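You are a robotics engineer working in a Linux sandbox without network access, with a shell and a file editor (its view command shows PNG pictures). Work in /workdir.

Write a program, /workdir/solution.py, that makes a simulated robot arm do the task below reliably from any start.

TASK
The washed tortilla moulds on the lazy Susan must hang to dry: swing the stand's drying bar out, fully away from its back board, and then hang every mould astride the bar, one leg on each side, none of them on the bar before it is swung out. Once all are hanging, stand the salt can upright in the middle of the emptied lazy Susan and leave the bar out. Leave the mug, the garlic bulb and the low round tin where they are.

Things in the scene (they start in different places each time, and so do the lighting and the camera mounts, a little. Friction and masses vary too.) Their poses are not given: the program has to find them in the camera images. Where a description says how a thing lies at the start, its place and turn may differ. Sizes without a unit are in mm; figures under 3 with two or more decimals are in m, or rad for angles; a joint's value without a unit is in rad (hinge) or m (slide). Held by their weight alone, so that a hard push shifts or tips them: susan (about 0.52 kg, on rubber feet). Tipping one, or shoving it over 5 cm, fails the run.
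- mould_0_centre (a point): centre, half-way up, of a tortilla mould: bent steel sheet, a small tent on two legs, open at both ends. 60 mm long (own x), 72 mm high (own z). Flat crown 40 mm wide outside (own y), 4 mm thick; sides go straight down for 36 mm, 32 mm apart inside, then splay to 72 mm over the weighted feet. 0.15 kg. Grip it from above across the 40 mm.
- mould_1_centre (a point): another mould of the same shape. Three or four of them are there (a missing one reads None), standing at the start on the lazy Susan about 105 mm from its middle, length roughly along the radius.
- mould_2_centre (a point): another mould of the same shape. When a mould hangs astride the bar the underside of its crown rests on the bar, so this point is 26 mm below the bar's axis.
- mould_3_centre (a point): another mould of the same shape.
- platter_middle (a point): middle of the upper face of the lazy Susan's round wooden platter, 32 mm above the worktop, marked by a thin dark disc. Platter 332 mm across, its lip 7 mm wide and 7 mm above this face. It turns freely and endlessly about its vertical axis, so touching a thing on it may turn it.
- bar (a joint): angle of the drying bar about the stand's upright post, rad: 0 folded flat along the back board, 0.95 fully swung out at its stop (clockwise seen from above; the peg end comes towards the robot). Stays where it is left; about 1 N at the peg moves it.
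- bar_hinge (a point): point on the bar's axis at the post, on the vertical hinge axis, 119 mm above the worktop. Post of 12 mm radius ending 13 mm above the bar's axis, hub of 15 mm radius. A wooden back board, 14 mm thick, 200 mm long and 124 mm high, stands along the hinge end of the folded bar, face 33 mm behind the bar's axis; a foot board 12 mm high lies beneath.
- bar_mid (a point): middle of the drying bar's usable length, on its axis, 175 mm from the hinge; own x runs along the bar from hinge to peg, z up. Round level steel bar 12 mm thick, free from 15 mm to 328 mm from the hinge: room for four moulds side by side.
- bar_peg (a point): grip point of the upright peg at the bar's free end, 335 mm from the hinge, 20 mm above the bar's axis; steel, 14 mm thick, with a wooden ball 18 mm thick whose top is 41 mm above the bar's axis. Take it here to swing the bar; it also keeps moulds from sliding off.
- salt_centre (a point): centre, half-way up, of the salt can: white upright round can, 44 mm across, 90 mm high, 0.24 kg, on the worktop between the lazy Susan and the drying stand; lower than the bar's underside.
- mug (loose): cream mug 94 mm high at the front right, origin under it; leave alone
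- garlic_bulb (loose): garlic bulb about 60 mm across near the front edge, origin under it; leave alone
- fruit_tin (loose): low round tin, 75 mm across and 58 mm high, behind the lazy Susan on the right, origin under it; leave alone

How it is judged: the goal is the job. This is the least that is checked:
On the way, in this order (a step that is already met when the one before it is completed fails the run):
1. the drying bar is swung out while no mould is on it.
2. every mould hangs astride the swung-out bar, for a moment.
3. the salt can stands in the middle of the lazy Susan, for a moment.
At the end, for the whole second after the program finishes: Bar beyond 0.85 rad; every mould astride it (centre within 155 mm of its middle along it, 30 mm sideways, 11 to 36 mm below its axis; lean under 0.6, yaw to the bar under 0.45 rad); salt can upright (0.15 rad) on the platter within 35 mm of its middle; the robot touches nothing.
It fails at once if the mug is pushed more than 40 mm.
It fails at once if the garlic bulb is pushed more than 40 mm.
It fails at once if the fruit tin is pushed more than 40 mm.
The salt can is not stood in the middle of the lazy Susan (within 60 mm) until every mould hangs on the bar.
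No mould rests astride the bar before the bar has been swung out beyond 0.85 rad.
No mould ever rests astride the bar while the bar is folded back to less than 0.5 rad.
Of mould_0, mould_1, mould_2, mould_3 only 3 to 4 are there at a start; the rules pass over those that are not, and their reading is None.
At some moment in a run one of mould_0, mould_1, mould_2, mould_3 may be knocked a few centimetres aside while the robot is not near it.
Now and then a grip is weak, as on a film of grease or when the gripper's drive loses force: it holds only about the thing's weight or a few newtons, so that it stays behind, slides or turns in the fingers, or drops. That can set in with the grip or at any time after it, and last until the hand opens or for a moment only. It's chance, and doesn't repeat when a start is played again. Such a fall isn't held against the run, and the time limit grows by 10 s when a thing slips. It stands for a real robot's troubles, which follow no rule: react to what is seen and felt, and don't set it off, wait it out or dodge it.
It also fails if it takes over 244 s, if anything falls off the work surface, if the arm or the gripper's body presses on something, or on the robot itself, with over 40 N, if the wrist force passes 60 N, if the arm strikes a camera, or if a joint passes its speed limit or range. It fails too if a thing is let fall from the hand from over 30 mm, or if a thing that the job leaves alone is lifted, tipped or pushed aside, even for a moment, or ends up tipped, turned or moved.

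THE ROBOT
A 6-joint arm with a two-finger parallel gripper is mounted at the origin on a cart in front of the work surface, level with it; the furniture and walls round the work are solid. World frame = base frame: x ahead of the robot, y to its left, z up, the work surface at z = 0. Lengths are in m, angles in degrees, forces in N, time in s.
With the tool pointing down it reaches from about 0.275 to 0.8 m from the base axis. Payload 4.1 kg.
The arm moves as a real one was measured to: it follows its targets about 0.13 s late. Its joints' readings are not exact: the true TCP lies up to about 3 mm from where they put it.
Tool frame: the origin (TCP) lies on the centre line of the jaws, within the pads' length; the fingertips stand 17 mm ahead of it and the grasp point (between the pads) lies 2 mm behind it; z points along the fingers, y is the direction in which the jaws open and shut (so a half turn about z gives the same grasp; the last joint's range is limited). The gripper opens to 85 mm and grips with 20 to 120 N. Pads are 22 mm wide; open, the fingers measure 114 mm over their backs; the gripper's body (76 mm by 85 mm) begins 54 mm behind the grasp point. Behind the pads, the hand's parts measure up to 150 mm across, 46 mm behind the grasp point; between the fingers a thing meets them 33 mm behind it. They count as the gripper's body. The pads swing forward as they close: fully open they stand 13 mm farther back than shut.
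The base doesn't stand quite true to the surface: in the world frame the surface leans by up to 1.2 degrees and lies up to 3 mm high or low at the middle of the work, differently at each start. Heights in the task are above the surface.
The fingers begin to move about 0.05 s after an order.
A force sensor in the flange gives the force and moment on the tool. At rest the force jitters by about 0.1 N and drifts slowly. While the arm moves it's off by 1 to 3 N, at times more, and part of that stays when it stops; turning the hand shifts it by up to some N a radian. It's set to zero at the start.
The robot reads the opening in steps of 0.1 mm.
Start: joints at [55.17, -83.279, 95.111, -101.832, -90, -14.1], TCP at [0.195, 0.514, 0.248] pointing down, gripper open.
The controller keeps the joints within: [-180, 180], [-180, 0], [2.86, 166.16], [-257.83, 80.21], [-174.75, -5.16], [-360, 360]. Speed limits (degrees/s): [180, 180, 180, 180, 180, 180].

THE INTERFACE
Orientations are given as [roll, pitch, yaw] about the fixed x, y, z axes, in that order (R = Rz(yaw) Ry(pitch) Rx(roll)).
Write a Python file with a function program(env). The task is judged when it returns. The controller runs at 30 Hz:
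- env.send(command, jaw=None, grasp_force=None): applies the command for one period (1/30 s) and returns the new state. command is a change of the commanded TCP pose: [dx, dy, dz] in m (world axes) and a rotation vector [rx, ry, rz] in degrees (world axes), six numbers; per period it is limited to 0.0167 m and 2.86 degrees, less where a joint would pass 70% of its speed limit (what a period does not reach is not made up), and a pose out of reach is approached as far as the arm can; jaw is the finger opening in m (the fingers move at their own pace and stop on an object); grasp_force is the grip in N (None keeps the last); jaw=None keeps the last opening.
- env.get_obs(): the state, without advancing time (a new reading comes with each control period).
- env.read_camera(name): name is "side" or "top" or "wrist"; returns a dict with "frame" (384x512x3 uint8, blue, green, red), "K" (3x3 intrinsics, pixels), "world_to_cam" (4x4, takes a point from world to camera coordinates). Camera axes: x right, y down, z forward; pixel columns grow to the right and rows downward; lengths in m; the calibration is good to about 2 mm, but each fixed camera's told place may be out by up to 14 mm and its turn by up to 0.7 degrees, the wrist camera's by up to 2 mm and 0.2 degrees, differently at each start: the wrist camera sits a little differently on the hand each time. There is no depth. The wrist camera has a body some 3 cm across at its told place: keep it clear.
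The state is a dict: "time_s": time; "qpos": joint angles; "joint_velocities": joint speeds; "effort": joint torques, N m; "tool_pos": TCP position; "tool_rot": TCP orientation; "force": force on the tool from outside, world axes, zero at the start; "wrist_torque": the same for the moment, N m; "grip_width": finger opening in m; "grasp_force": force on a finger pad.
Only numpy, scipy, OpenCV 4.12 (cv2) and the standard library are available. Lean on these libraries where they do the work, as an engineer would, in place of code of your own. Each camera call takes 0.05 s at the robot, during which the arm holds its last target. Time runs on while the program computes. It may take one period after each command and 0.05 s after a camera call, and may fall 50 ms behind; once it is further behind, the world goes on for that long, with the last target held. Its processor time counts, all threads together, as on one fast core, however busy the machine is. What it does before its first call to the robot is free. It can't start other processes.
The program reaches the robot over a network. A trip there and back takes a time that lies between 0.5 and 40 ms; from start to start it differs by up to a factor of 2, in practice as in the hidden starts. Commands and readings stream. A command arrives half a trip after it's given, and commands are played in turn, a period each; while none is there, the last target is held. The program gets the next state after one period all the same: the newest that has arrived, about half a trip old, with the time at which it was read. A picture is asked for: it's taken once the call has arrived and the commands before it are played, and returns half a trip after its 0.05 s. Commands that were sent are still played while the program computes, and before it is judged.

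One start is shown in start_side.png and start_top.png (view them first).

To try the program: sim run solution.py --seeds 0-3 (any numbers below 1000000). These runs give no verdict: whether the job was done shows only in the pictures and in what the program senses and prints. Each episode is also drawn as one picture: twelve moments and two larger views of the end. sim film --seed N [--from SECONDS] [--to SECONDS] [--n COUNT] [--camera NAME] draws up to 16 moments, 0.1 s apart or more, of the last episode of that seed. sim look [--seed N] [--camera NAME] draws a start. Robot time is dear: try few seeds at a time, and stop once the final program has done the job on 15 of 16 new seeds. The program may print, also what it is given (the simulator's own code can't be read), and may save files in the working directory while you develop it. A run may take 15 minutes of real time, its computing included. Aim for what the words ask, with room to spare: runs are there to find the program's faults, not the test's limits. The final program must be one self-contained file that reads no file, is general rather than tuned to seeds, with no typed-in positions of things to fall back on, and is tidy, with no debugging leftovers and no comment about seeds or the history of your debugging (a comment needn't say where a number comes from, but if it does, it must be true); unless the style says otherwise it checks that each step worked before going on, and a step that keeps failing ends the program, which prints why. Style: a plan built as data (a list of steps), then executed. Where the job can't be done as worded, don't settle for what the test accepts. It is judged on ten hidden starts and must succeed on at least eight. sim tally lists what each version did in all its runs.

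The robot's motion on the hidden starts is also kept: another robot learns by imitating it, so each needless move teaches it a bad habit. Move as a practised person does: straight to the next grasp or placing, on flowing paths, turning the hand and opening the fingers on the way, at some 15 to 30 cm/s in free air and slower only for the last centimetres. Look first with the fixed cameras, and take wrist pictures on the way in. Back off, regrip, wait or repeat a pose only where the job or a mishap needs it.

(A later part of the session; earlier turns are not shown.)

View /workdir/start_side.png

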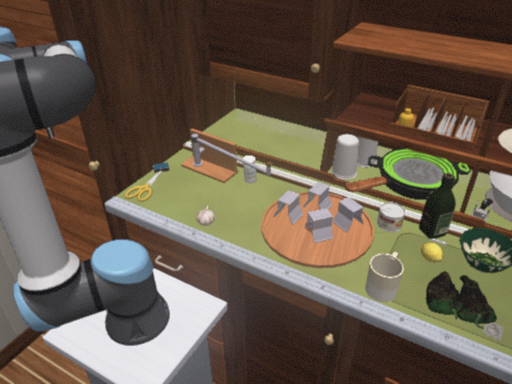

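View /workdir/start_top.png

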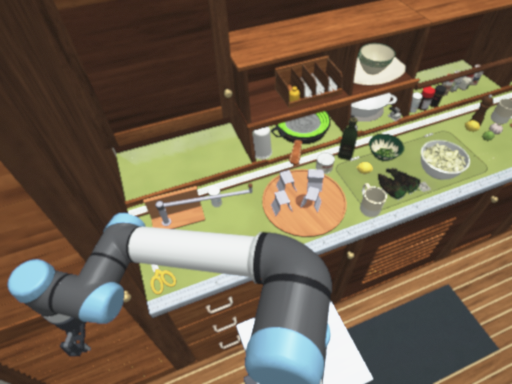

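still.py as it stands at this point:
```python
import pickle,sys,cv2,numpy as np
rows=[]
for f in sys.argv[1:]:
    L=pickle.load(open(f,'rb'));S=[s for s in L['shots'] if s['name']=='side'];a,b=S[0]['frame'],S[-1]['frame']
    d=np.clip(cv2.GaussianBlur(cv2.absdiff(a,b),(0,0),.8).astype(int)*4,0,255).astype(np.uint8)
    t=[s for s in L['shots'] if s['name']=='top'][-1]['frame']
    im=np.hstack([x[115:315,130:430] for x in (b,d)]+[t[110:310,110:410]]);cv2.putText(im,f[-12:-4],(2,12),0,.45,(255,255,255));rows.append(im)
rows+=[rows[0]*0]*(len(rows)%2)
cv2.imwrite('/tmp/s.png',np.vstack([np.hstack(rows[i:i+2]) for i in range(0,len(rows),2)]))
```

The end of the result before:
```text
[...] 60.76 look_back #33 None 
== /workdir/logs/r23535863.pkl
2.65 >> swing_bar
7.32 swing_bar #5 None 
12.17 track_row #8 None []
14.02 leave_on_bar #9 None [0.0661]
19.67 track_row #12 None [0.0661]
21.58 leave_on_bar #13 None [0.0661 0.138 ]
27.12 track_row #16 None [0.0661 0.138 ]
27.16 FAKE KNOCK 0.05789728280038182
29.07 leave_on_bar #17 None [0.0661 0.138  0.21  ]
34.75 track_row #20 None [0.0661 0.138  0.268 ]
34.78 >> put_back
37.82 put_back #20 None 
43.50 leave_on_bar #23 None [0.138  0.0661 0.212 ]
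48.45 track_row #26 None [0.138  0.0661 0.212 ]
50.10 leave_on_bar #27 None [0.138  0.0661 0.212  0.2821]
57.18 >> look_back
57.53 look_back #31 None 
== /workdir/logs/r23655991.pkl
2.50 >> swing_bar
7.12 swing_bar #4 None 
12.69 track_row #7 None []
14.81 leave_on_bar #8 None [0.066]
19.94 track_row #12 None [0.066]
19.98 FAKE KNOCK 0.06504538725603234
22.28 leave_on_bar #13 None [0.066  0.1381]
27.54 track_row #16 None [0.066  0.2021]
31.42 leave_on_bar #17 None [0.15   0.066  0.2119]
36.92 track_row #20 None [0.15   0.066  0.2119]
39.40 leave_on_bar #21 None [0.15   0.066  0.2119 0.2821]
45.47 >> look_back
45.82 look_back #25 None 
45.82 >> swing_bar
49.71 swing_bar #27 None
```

```bash
cd /workdir; python3 still.py $(grep LOG /tmp/out | awk '{print $2}'); sed -n '/^# -* job/,$p' solution.py
```

View /tmp/s.png

```text
# ----------------------------------------------------------------------- job
MOULD_OPENING, SALT_OPENING, PEG_OPENING, FULL_OPENING = 0.062, 0.066, 0.046, 0.085
GRIP_DEPTH = 0.017  # of the TCP below the top of what is gripped
LOOK_HEIGHT = 0.20
SLIDE = 0.018  # how far a load may have slid down when the grip has been felt to weaken
TIPPED = 0.75  # the lean from which a thing has to be stood up before it is used
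MOST_TILT = np.radians(60)
DOWN = np.array([0.0, 0.0, -1.0])


class Job:
    """The steps of the job, and the checks that they are done."""

    def __init__(self, env):
        self.arm = Arm(env)
        self.scene = Scene(env, self.arm)
        self.held, self.grip = None, None  # the body in the hand, and its frame in the tool's
        self.sag = 0.0  # how much lower the load may hang than it was last seen to
        self.lost = None  # the resting poses of a thing to be looked for, and where it last was
        self.surveyed = self.looked_back = False
        self.expected_moulds = 3
        self.stop_direction = None
        self.all_found = False
        self.lift_height = 0.0  # the TCP rises from here before it carries anything sideways
        self.disturbed = False  # whether the moulds have moved since they were looked over
        self.fruitless_looks = 0

    # ---- moving
    def is_clear(self, pose):
        """Whether camera and wrist keep away from the furniture and the robot's own base."""
        frame = tool_frame(pose)
        camera = (frame @ np.linalg.inv(self.scene.tool_to_camera))[:2, 3]
        wrist = moved(frame, np.array([0, 0, -0.27]))[:2]
        return (np.all(camera < FURNITURE - 0.035) and np.all(wrist < FURNITURE - 0.075)
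                and np.linalg.norm(wrist) > 0.28)

    def easiest(self, frames):
        """Of these tool frames, the clear one that takes the least turning, as a pose."""
        yaw = self.arm.lead[3]
        poses = [tool_pose(frame, np.clip(yaw, -1.2, 2.4)) for frame in frames]
        return min(poses, key=lambda pose: (not self.is_clear(pose), abs(pose[3] - yaw)))

    def has_room(self, grasps, thing, opening, margin):
        heights = safe_heights(grasps, hand_parts(opening), self.scene.obstacles(thing), margin)
        return heights < np.array(grasps)[:, 2] - 0.003

    def travel(self, goal, at_least=0.0, creep=0.0, careful=False):
        """Set off for a pose: up, over whatever is in the way, and down."""
        arm = self.arm
        path = polyline(arm.lead, goal)
        parts = hand_parts(arm.state["grip_width"] if self.held else arm.opening)
        if self.held:
            parts.append(moved(self.grip, self.held.corners))
        floors = safe_heights(path, parts, self.scene.obstacles(), 0.014)
        if self.held:
            floors = np.maximum(floors + self.sag, goal[2])
            floors[0] = max(floors[0], self.lift_height * (distance(arm.lead, goal) > 0.05))
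        floors = np.maximum(floors + HEADROOM, at_least * (distance(path, goal) > 0.02))
        arm.follow(path, floors, GENTLE if self.held in SALT_RESTS else CRUISE)
        if creep or careful:
            arm.slow_down(creep, creep + (0.05 if careful else LOWER_ZONE + self.sag))

    def hover(self, goal, at_least=0.0):
        """Set off for a pose, but stay above what is there until told to go down."""
        self.travel(goal, at_least)
        self.arm.height = max(self.arm.floors[-1], goal[2] + HEADROOM)

    # ---- handling
    def take(self, thing, grasp, width):
        """Close the fingers on the thing at the end of the path, and watch the grip from then on."""
        arm, scene = self.arm, self.scene
        rests = SALT_RESTS if thing is scene.salt else MOULD_RESTS
        arm.until(lambda: arm.near(0.004))
        if thing is scene.salt:
            scene.salt = None
        else:
            scene.loose.remove(thing)
        self.lost = rests, thing.position
        arm.opening = 0.0
        widths = collections.deque([FULL_OPENING], 3)

        def closed():
            widths.append(arm.state["grip_width"])
            return np.ptp(widths) < 0.0006 and widths[-1] < width + 0.008

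        arm.until(closed, 1.5)
        if widths[-1] < width - 0.006:
            raise StepFailed("the fingers missed their hold")
        self.held, self.lost, self.lift_height = rests[0], None, grasp[2]
        self.grip = np.linalg.inv(tool_frame(grasp)) @ thing.frame
        self.grip[1, 3] = 0.0
        arm.watch = functools.partial(self.watch_grip, rests, min(widths[-1], width))

    def watch_grip(self, rests, width):
        """React to the load sliding in the fingers, or leaving them."""
        arm = self.arm
        if arm.state["grip_width"] < width - 0.003:
            self.lost = rests, (arm.frame @ self.grip)[:3, 3]
            arm.watch, arm.opening, self.held, self.sag = None, SALT_OPENING, None, 0.0
            arm.pull_up(0.015)
            raise StepFailed("the load slipped from the fingers")
        if arm.state["grasp_force"] < 0.6 * GRIP_FORCE and not self.sag:
            self.sag = SLIDE
            arm.pull_up()
            arm.floors = arm.floors + SLIDE
            if arm.lowering:
                arm.slow_down(arm.creeping, arm.lowering + SLIDE)

    def check_grip(self, view):
        """Allow for the load having slid or turned in the fingers. Returns how far off its
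        height may still be."""
        sag, self.sag = self.sag, 0.0
        seen = self.scene.track_load(view, self.held, self.grip)
        if seen is None:
            self.sag = max(sag, self.sag)
            return 0.012
        if abs(seen[2, 3] - self.grip[2, 3]) > 0.003 or abs(seen[0, 2] - self.grip[0, 2]) > 0.07:
            self.grip = seen
            return 0.004
        self.grip[0, 3] = seen[0, 3]
        return 0.002

    def placing(self, thing, spins=(0, np.pi)):
        """The tool pose that puts the load where this thing is, spun any of these ways."""
        return self.easiest([thing.frame @ transform(turn("z", spin)) @ np.linalg.inv(self.grip)
                             for spin in spins])

    def set_down(self, goal, slack):
        """Lower the load, and feel for its support within `slack` of the goal."""
        arm = self.arm
        self.travel(goal - [0, 0, slack + 0.006, 0, 0, 0], creep=2 * slack + 0.009)
        arm.feel(DOWN, lambda: arm.position[2] < goal[2] + slack + self.sag + LOWER_ZONE - 0.005
                 and distance(arm.position, goal) < 0.005)
        self.grip[2, 3] += np.clip(arm.position[2] - goal[2], 0, self.sag)

    def release(self, opening):
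        """Let go of the load, which counts as lost until it has been noted. Returns its centre."""
        centre = (self.arm.frame @ self.grip)[:3, 3]
        self.lost = SALT_RESTS if self.held is SALT else MOULD_RESTS, centre
        self.let_go(opening)
        return centre

    def let_go(self, opening):
        arm = self.arm
        free = min(arm.state["grip_width"] + 0.008, opening - 0.002)
        arm.watch, arm.opening, self.held, self.sag = None, opening, None, 0.0
        arm.until(lambda: arm.state["grip_width"] > free, 2.0)

    # ---- looking round
    def look_round(self):
        """Find everything with the side camera, and check with the wrist's on the way in."""
        arm, scene = self.arm, self.scene
        view = scene.view("side")
        scene.stand = scene.find(scene.find_stand, view, "drying stand")
        lookout = np.r_[scene.stand.position[:2] - (0.15, 0.11), 0.29, arm.lead[3:]]

        def head_for(goal):
            corner = [np.r_[CUPBOARD_TURN, arm.lead[2:]]] if arm.lead[1] > CUPBOARD_TURN[1] else []
            arm.follow(polyline(arm.lead, *corner, *goal))
            arm.height = lookout[2]

        head_for([lookout, self.peg_pose(scene.stand.pose[6])])
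        scene.platter = scene.find(scene.find_platter, view, "lazy Susan")
        scene.salt = scene.find(scene.find_salt, view, "salt can")
        if scene.salt_gap() < 0.02:
            head_for([np.r_[scene.salt.position[:2], lookout[2:]]])
        view.mask(scene.salt.parts())
        scene.garlic = scene.find_garlic(view)
        scene.list_moulds(view)
        self.expected_moulds = np.clip(len(scene.loose), 3, 4)

        arm.until(lambda: arm.position[0] > lookout[0] - 0.09 or arm.near(0.03))
        landmark = np.array([0.1, 0.0, 0.0])
        believed = moved(scene.bar_frame(), landmark)
        if scene.track_stand(scene.view(), 0.06):
            shift = (moved(scene.bar_frame(), landmark) - believed) * [1, 1, 0]
            scene.camera_shift["side"] += shift
            for thing in scene.things()[1:]:
                thing.pose[:3] += shift
        if scene.salt_gap() < 0.02:
            arm.opening = SALT_OPENING
            self.hover(self.salt_grasp(), LOOK_HEIGHT + 0.03)
            arm.height = LOOK_HEIGHT + 0.03
            view = scene.view_on_the_way(scene.salt.tops(), 0.15)
            scene.salt = scene.track(view, scene.salt, 0.04) or scene.salt
            scene.track_stand(view)
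        self.surveyed = True

    def look_at(self, point):
        """A wrist picture from above the point, with the point clear of the fingers."""
        arm = self.arm
        yaws = [arm.lead[3] + spin for spin in (0, 0.8, -0.8, 1.6, -1.6, np.pi)]
        goal = self.easiest([tool_frame(np.r_[point[:2] - 0.025 * heading(yaw)[:2], 0.23, yaw, 0, 0])
                             for yaw in yaws])
        self.travel(goal, goal[2])
        arm.until(lambda: arm.near(0.01))
        return self.scene.view()

    def search(self, rests, point=None):
        """Look for a thing near the point, then wherever the fixed cameras see one."""
        scene = self.scene
        for camera in (None, "side", "top"):
            if camera:
                stray = scene.find_stray(scene.view(camera), rests)
                point = stray and stray.position
            if point is not None:
                view = self.look_at(point)
                scene.track_bar(view)
                stray = scene.find_stray(view, rests, point)
                if stray and view.shows(stray) < 0.75:
                    view = self.look_at(stray.position)
                    stray = scene.find_stray(view, rests, stray.position)
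                if stray and stray.bodies[0] is SALT_RESTS[1]:
                    tell_ends_apart(view, stray)
                if stray:
                    return stray
        return None

    def note(self, thing):
        """Enter a thing that has been found."""
        scene = self.scene
        if thing.bodies[0] in SALT_RESTS:
            scene.salt = thing
        elif scene.place_on_bar(thing):
            scene.hung.append(scene.place_on_bar(thing))
        else:
            scene.loose.append(thing)
            self.disturbed = True
        self.lost = None

    def recover(self):
        """After a failure: get clear, and find again what has been lost."""
        arm = self.arm
        if not self.held:
            arm.opening = max(arm.opening, MOULD_OPENING)
        arm.rise_to(LOOK_HEIGHT + 0.02)
        if self.lost:
            thing = self.search(*self.lost)
            if thing is None:
                raise StepFailed("what was lost cannot be found")
            self.note(thing)
        else:
            arm.until(lambda: arm.near(0.02))

    # ---- the bar
    def peg_pose(self, swing):
        """The ball between the pads, the jaws across the bar, the camera towards the hinge."""
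        ball = np.array([PEG_REACH, 0, PEG_TOP - BAR_HEIGHT - BALL_RADIUS])
        yaw = wrap(self.scene.stand.yaw - swing + np.pi)
        return np.r_[moved(self.scene.bar_frame(swing), ball) + 0.003 * DOWN, yaw, 0, 0]

    def swing_bar(self):
        arm, scene = self.arm, self.scene
        self.hover(self.peg_pose(scene.stand.pose[6]), 0.24)
        arm.height += 0.015
        view = scene.view_on_the_way(arm.path[-1, :3] + circle(0.012, 0.0), 0.10)
        arm.opening = PEG_OPENING
        if not (scene.track_bar(view) or scene.track_stand(view, 0.05)):
            raise StepFailed("the peg is not where it was seen")
        start = scene.stand.pose[6]
        self.travel(self.peg_pose(start))
        if view.shows(scene.salt) > 0.8:
            scene.salt = scene.track(view, scene.salt) or scene.salt
        arm.until(lambda: arm.near(0.012))
        # The pads only cage the ball, so that it can slide along them and nothing is strained.
        arm.opening = 2 * BALL_RADIUS + 0.003
        arm.until(lambda: arm.state["grip_width"] < arm.opening + 0.006 and arm.near(0.004), 2.0)
        slow = max(BAR_STOP - 0.02, start)
        swings = np.r_[np.linspace(start, slow, 30), np.linspace(slow, BAR_STOP + 0.06, 5)[1:]]
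        arm.follow(np.array([self.peg_pose(swing) for swing in swings]),
                   speed=np.where(swings[1:] > slow, CREEP, GENTLE))
        push = -scene.bar_frame(BAR_STOP)[:3, 1]
        stopped = arm.feel(push, lambda: (arm.position - self.peg_pose(slow)[:3]) @ push > -0.008)
        outward = arm.position - scene.stand.position
        scene.stand.pose[6] = wrap(scene.stand.yaw - np.arctan2(outward[1], outward[0]))
        scene.stand.loosen(swing=0.01)
        self.let_go(MOULD_OPENING)
        view = scene.view()
        self.head_on()
        seen = scene.track_stand(view)
        if scene.stand.pose[6] < BAR_STOP - 0.05 or not (stopped or seen):
            raise StepFailed("the bar has not reached its stop")
        self.stop_direction = scene.bar_direction()

    def look_back(self):
        self.scene.find_laden_bar(self.scene.view("side"))
        self.looked_back = True

    def bar_is_out(self):
        return (self.stop_direction is not None
                and self.scene.bar_direction() < self.stop_direction + 0.03)

    # ---- the moulds
    def head_on(self):
        """Set off for the next thing to be picked up."""
        if self.scene.loose:
            self.hover(self.mould_grasp(self.next_mould()), LOOK_HEIGHT)
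        elif not (self.still_to_come() or self.scene.salt.lean > TIPPED or self.salt_is_in_middle()):
            self.arm.opening = SALT_OPENING
            self.hover(self.salt_grasp(), LOOK_HEIGHT - 0.02)
        else:
            self.arm.rise_to(LOOK_HEIGHT)

    def mould_grasp(self, mould):
        """Across the crown, from above or, if the mould is propped on something, at its lean."""
        def across(frame):
            grip = (0, 0, MOULD_HEIGHT / 2 - GRIP_DEPTH)
            return self.easiest([frame @ transform(turn("z", spin), grip) @ UPSIDE_DOWN
                                 for spin in (0, np.pi)])

        frame = mould.frame
        if 0.1 < mould.lean < TIPPED and self.is_clear(across(frame)):
            return across(frame)
        return across(transform(turn("z", np.arctan2(frame[1, 0], frame[0, 0])), mould.position))

    def next_mould(self):
        """Of the loose moulds that stand with room for the fingers, one that has left the
        platter, or else the quickest to reach."""
        def cost(mould):
< truncated lines 320-324 >
...ose, key=cost)

    def approach(self, mould):
        """Come over the mould, and follow it until it stays put from one picture to the next,
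        for the platter may be turning. Returns it, or another that has come in its place,
        with the first picture."""
        arm, scene = self.arm, self.scene
        self.hover(self.mould_grasp(mould), LOOK_HEIGHT)
        view = first = scene.view_on_the_way(mould.tops(), 0.15)
        for looks in range(30):
            again = arm.state["time_s"] + 0.13
            seen = scene.sight_mould(view, mould)
            if seen is None:
                self.fruitless_looks += 1
                raise StepFailed("the mould is not where it was seen")
            shift = distance(seen.position, mould.position)
            if looks and shift < 0.003:
                return seen, first
            if shift > (0.006 if looks else 0.03):
                self.disturbed = True
                scene.forget_platter(but=seen)
            mould = seen
            self.hover(self.mould_grasp(mould), LOOK_HEIGHT)
            if self.disturbed:
                arm.height, again = LOOK_HEIGHT - 0.02, again + 0.2
            arm.until(lambda: arm.state["time_s"] > again)
            view = scene.view_on_the_way(mould.tops(), 0.08)
        raise StepFailed("the platter keeps turning")

    def pick_mould(self, mould, view):
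        arm, scene = self.arm, self.scene
        grasp = self.mould_grasp(mould)
        overhead = np.vstack([thing.tops() for thing in (scene.stand, *scene.hung_moulds())])
        if safe_heights([grasp], hand_parts(MOULD_WIDTH), overhead, -0.003)[0] > grasp[2]:
            raise StepFailed("the drying stand leaves no room for the hand at a mould")
        if mould.lean > 0.2:
            arm.opening = FULL_OPENING
        elif not self.has_room([grasp], mould, MOULD_OPENING, 0.003)[0]:
            arm.opening, self.disturbed = MOULD_WIDTH + 0.01, True
        self.travel(grasp, careful=self.disturbed)
        if mould.lean < 0.1:
            mould.pose[4:6] = 0.0
        if not scene.platter.quality:
            scene.track_platter(view)
        if not self.disturbed and scene.on_platter(mould):
            scene.platter.pose[2] += (mould.position[2] - MOULD_HEIGHT / 2
                                      - scene.platter.pose[2]) / (len(scene.hung) + 1)
            scene.track_moulds(view, but=mould)
        self.take(mould, grasp, MOULD_WIDTH)
        if self.disturbed:
            self.lift_height += MOULD_HEIGHT  # its neighbours may be anywhere
        self.disturbed, self.fruitless_looks = False, 0

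    def still_to_come(self):
        """How many moulds need a place on the bar, the one in the hand included."""
        scene = self.scene
        return max(len(scene.loose) + bool(self.held), self.expected_moulds - len(scene.hung))

    def has_places(self, outermost, count):
        """Whether so many moulds fit on the bar outside one that hangs at this place."""
        return outermost + count * LEAST_PITCH < LAST_PLACE

    def free_place(self):
        """The next place on the bar, from the hinge outwards."""
        scene = self.scene
        least = max(scene.hung, default=-LEAST_PITCH) + LEAST_PITCH
        free = [slot for slot in SLOTS if slot > least - 0.036]
        if len(free) > self.still_to_come():
            others = [thing.position for thing in (scene.salt, scene.garlic) if thing]
            rooms = [distance(others, scene.hanging_mould(slot).position).min() for slot in free]
            del free[np.argmin(rooms)]  # a place can be spared: the one nearest to other things
        return min(max(min(free, default=least), least), LAST_PLACE)

    def see_to_moulds(self):
        """Do the next thing that brings a mould on to the bar."""
        scene = self.scene
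        has_place = self.has_places(max(scene.hung, default=0.0), 1)
        if self.held and has_place:
            self.hang_mould()
        elif self.held:
            self.put_back()
        elif not scene.loose:
            self.look_for_more()
        elif not has_place:
            scene.loose.append(scene.hanging_mould(scene.hung.pop(np.argmax(scene.hung))))
            self.fetch_mould(scene.loose[-1])
        else:
            self.fetch_mould(self.next_mould())

    def fetch_mould(self, mould):
        self.arm.opening = MOULD_OPENING
        mould, view = self.approach(mould)
        if mould.lean > TIPPED:
            self.stand_up(mould)
            return
        place = self.scene.place_on_bar(mould)
        self.pick_mould(mould, view)
        if place:
            self.leave_on_bar(place)

    def put_back(self):
        """Stand the mould on the platter again, to free the hand."""
        standing = Thing([MOULD], self.scene.platter.position - MOULD_HEIGHT / 2 * DOWN, self.arm.lead[3])
        self.set_down(self.placing(standing), 0.005)
        standing.pose[:3] = self.release(MOULD_OPENING)
        self.note(standing)

    def hang_mould(self):
        arm, scene = self.arm, self.scene
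        self.hover(self.placing(scene.hanging_mould(self.free_place())))
        arm.until(lambda: distance(arm.position, arm.path[-1]) < 0.11)
        view = scene.view()
        slack = self.check_grip(view)
        scene.track_row(view)
        scene.track_bar(view)
        if self.has_places(max(scene.hung, default=0.0), 1):
            place = self.free_place()
            self.set_down(self.placing(scene.hanging_mould(place)), slack)
            self.leave_on_bar(place)

    def leave_on_bar(self, place):
        """Let go of the mould that rests at this place on the bar. If that would leave too little
        room for the others, first slide it towards the hinge, and with it what is in its way."""
        arm, scene = self.arm, self.scene
        if not self.has_places(place, self.still_to_come() - 1):
            home = SLOTS[:len(scene.hung) + 1][-1]
            shift = scene.bar_frame()[:3, 0] * (home - place) - 0.001 * DOWN
            arm.follow(polyline(arm.lead, arm.lead + np.r_[shift, 0, 0, 0]), speed=SHOVE)
            arm.until(lambda: arm.near(0.002))
            scene.hung = [min(along, home - i * MOULD_LENGTH)
                          for i, along in enumerate(sorted(scene.hung, reverse=True), 1)]
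        mould = Thing([MOULD], self.release(MOULD_OPENING), scene.bar_direction())
        view = scene.view()
        for other in scene.hung_moulds():
            view.mask(other.parts(), 5)
        if view.agreement(view.scan(mould, 0.008)[0][1]) < 0.7 or not scene.place_on_bar(mould):
            raise StepFailed("the mould does not hang where it was put")
        self.note(mould)
        self.head_on()

    def look_for_more(self):
        """Make sure that no mould has been overlooked or has left the platter."""
        scene = self.scene
        if len(scene.hung) < 4 and self.fruitless_looks < 3:
            scene.list_moulds(scene.view("side"))
        if not scene.loose and len(scene.hung) < self.expected_moulds:
            stray = self.search(MOULD_RESTS)
            if stray:
                self.note(stray)
                return
            if len(scene.hung) < 3:
                raise StepFailed("a mould is missing")
        self.all_found = not scene.loose

    def stand_up(self, thing):
        """Take a lying thing by its upper end and stand it in the middle of the platter; or
        lay it there for now, if there is only room for a grasp that cannot turn it far enough."""
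        arm, scene = self.arm, self.scene
        is_salt = thing is scene.salt
        up = thing.frame[:3, 2]
        width = 2 * SALT_RADIUS if is_salt else (
            MOULD_LENGTH if abs(thing.frame[2, 0]) < 0.7 else MOULD_WIDTH)
        point = thing.position + 0.023 * up - 0.005 * DOWN
        arm.opening = opening = min(width + 0.024, FULL_OPENING)
        towards_top = np.arctan2(up[1], up[0])
        grasps = [self.easiest([tool_frame(np.r_[point, towards_top + spin, tilt * np.cos(spin), 0])])
                  for tilt in np.radians([42, 30, 15, 0, -20, -40]) for spin in (0, np.pi)]
        usable = [grasp for margin in (0.003, -0.003) for grasp in grasps
                  if self.is_clear(grasp) and self.has_room([grasp], thing, arm.opening, margin)[0]]
        if not usable:
            raise StepFailed("there is no room for the hand at what has fallen")
        grasp = usable[0]
        self.travel(grasp, careful=True)
        self.take(thing, grasp, width)
        # The wrist ends up leaning to the robot's right, where nothing tall stands.
        middle = scene.platter.position
        leftward = np.arctan2(middle[1], middle[0]) + np.pi / 2
        sign = np.cos(grasp[3] - towards_top).round()
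        pitch = grasp[4] - sign * thing.lean
        pitch = np.clip(pitch, -MOST_TILT, MOST_TILT) if abs(pitch) < MOST_TILT + 0.6 else grasp[4]
        yaw = leftward + (np.pi if sign < 0 else 0)
        goal = self.easiest([tool_frame(np.r_[0, 0, 0, yaw, pitch, 0])])
        corners = moved(tool_frame(goal) @ self.grip, self.held.corners)
        goal[:3] = middle - np.r_[corners.mean(axis=0)[:2], corners[:, 2].min()]
        self.set_down(goal, 0.006)
        self.release(opening)
        self.recover()

    # ---- the salt can
    def salt_grasp(self):
        """The grasp with room for the hand that takes the least turning."""
        salt = self.scene.salt
        spins = sorted(np.arange(-12, 13) * np.pi / 12, key=abs)
        for margin in (0.012, 0.006, 0.002, -0.02):
            for depth in (GRIP_DEPTH + 0.005, GRIP_DEPTH - 0.005):
                point = salt.position - (SALT_HEIGHT / 2 - depth) * DOWN
                grasps = [np.r_[point, self.arm.lead[3] + spin, 0, 0] for spin in spins]
                for grasp, room in zip(grasps, self.has_room(grasps, salt, SALT_OPENING, margin)):
                    if room and self.is_clear(grasp):
                        return grasp
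                self.arm.breathe()
        raise StepFailed("there is no room for the hand at the salt can")

    def move_salt(self, spot):
        """Stand the salt can on the given point."""
        arm, scene = self.arm, self.scene
        if not self.held:
            arm.opening = SALT_OPENING
            grasp = self.salt_grasp()
            self.hover(grasp, LOOK_HEIGHT - 0.02)
            seen = scene.track(scene.view_on_the_way(scene.salt.tops(), 0.10), scene.salt, 0.04)
            if not seen:
                self.lost, scene.salt = (SALT_RESTS, scene.salt.position), None
                raise StepFailed("the salt can is not where it was seen")
            grasp[:3] += seen.position - scene.salt.position
            scene.salt = Thing([SALT], seen.position, grasp[3])
            self.travel(grasp)
            self.take(scene.salt, grasp, 2 * SALT_RADIUS)
        standing = Thing([SALT], spot - SALT_HEIGHT / 2 * DOWN, arm.lead[3])
        self.hover(self.placing(standing))
        arm.until(lambda: distance(arm.position, arm.path[-1]) < 0.07
                  and arm.position[2] > self.lift_height + 0.01)
        slack = self.check_grip(scene.view()) + 0.002
        self.set_down(self.placing(standing), slack)
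        standing.pose[:3] = self.release(SALT_OPENING)
        arm.rise_to(arm.position[2] + 0.08)
        arm.until(lambda: arm.position[2] > standing.position[2] + 0.07)
        seen = scene.track(scene.view(), standing)
        if not seen:
            raise StepFailed("the salt can does not stand where it was put")
        self.note(seen)

    def clear_salt(self):
        """Stand the salt can on the nearest free spot on its way to the lazy Susan."""
        scene = self.scene
        height = scene.salt.position[2] - SALT_HEIGHT / 2 if scene.salt else 0.0
        spots = box(np.arange(0.37, 0.65, 0.01), np.arange(-0.1, 0.25, 0.01), (height,))
        along, across, _ = moved(np.linalg.inv(scene.bar_frame()), spots).T
        room = [moved(np.linalg.inv(scene.bar_frame(BAR_STOP)), spots)[:, 1] - 0.10,
                np.hypot(np.maximum(along - PEG_REACH, 0), across) - 0.085,
                distance(spots, scene.platter.position) - PLATTER_RADIUS - 0.05]
        if scene.garlic:
            room.append(distance(spots, scene.garlic.position) - 0.10)
        start = scene.salt.position if scene.salt else self.arm.position
        cost = distance(spots, start) + 0.5 * distance(spots, scene.platter.position)
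        self.move_salt(spots[np.argmin(cost - 10 * np.minimum(np.min(room, axis=0), 0))])

    def salt_is_clear(self):
        salt = self.scene.salt
        return salt is not None and (self.scene.salt_gap() > 0.006 or salt.lean > TIPPED)

    def stand_salt(self):
        salt = self.scene.salt
        if salt and salt.lean > TIPPED:
            self.stand_up(salt)
        else:
            self.move_salt(self.scene.platter.position.copy())

    def salt_is_in_middle(self):
        salt = self.scene.salt
        return (salt is not None and salt.lean < 0.15
                and distance(salt.position, self.scene.platter.position) < 0.02)

    def withdraw(self):
        self.arm.until(lambda: self.arm.near(0.003))


# ---------------------------------------------------------------------- plan
Step = collections.namedtuple("Step", "name action done attempts")
MOST_FAILURES_IN_A_ROW = 5

PLAN = [
    Step("look round", Job.look_round, lambda job: job.surveyed, 3),
    Step("move the salt can out of the bar's way", Job.clear_salt, Job.salt_is_clear, 5),
    Step("swing the bar out", Job.swing_bar, Job.bar_is_out, 4),
    Step("hang the moulds", Job.see_to_moulds, lambda job: job.all_found, 30),
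    Step("swing the laden bar out", Job.swing_bar, Job.bar_is_out, 3),
    Step("stand the salt can in the middle", Job.stand_salt, Job.salt_is_in_middle, 6),
    Step("look back at the bar", Job.look_back, lambda job: job.looked_back, 2),
    Step("leave the bar out", Job.swing_bar, Job.bar_is_out, 3),
    Step("withdraw", Job.withdraw, lambda job: job.arm.near(0.003), 2),
]


def execute(job, step):
    """Repeat the step's action until its check holds. Returns why it could not be done, if so."""
    failures = []
    for _ in range(step.attempts):
        try:
            if failures:
                job.recover()
            if step.done(job):
                return None
            step.action(job)
            failures.clear()
        except StepFailed as error:
            print(f"{job.arm.state['time_s']:.1f} s, {step.name}: {error}")
            failures.append(error)
            if len(failures) == MOST_FAILURES_IN_A_ROW:
                break
    if failures:
        return failures[-1]
    return None if step.done(job) else "it took too many attempts"


def program(env):
    job = Job(env)
    for step in PLAN:
        failure = execute(job, step)
        if failure:
            print(f"Stopped: could not {step.name}, because {failure}.")
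            return
    print(f"Done: {len(job.scene.hung)} moulds hang on the bar and the salt can stands in the middle.")
```

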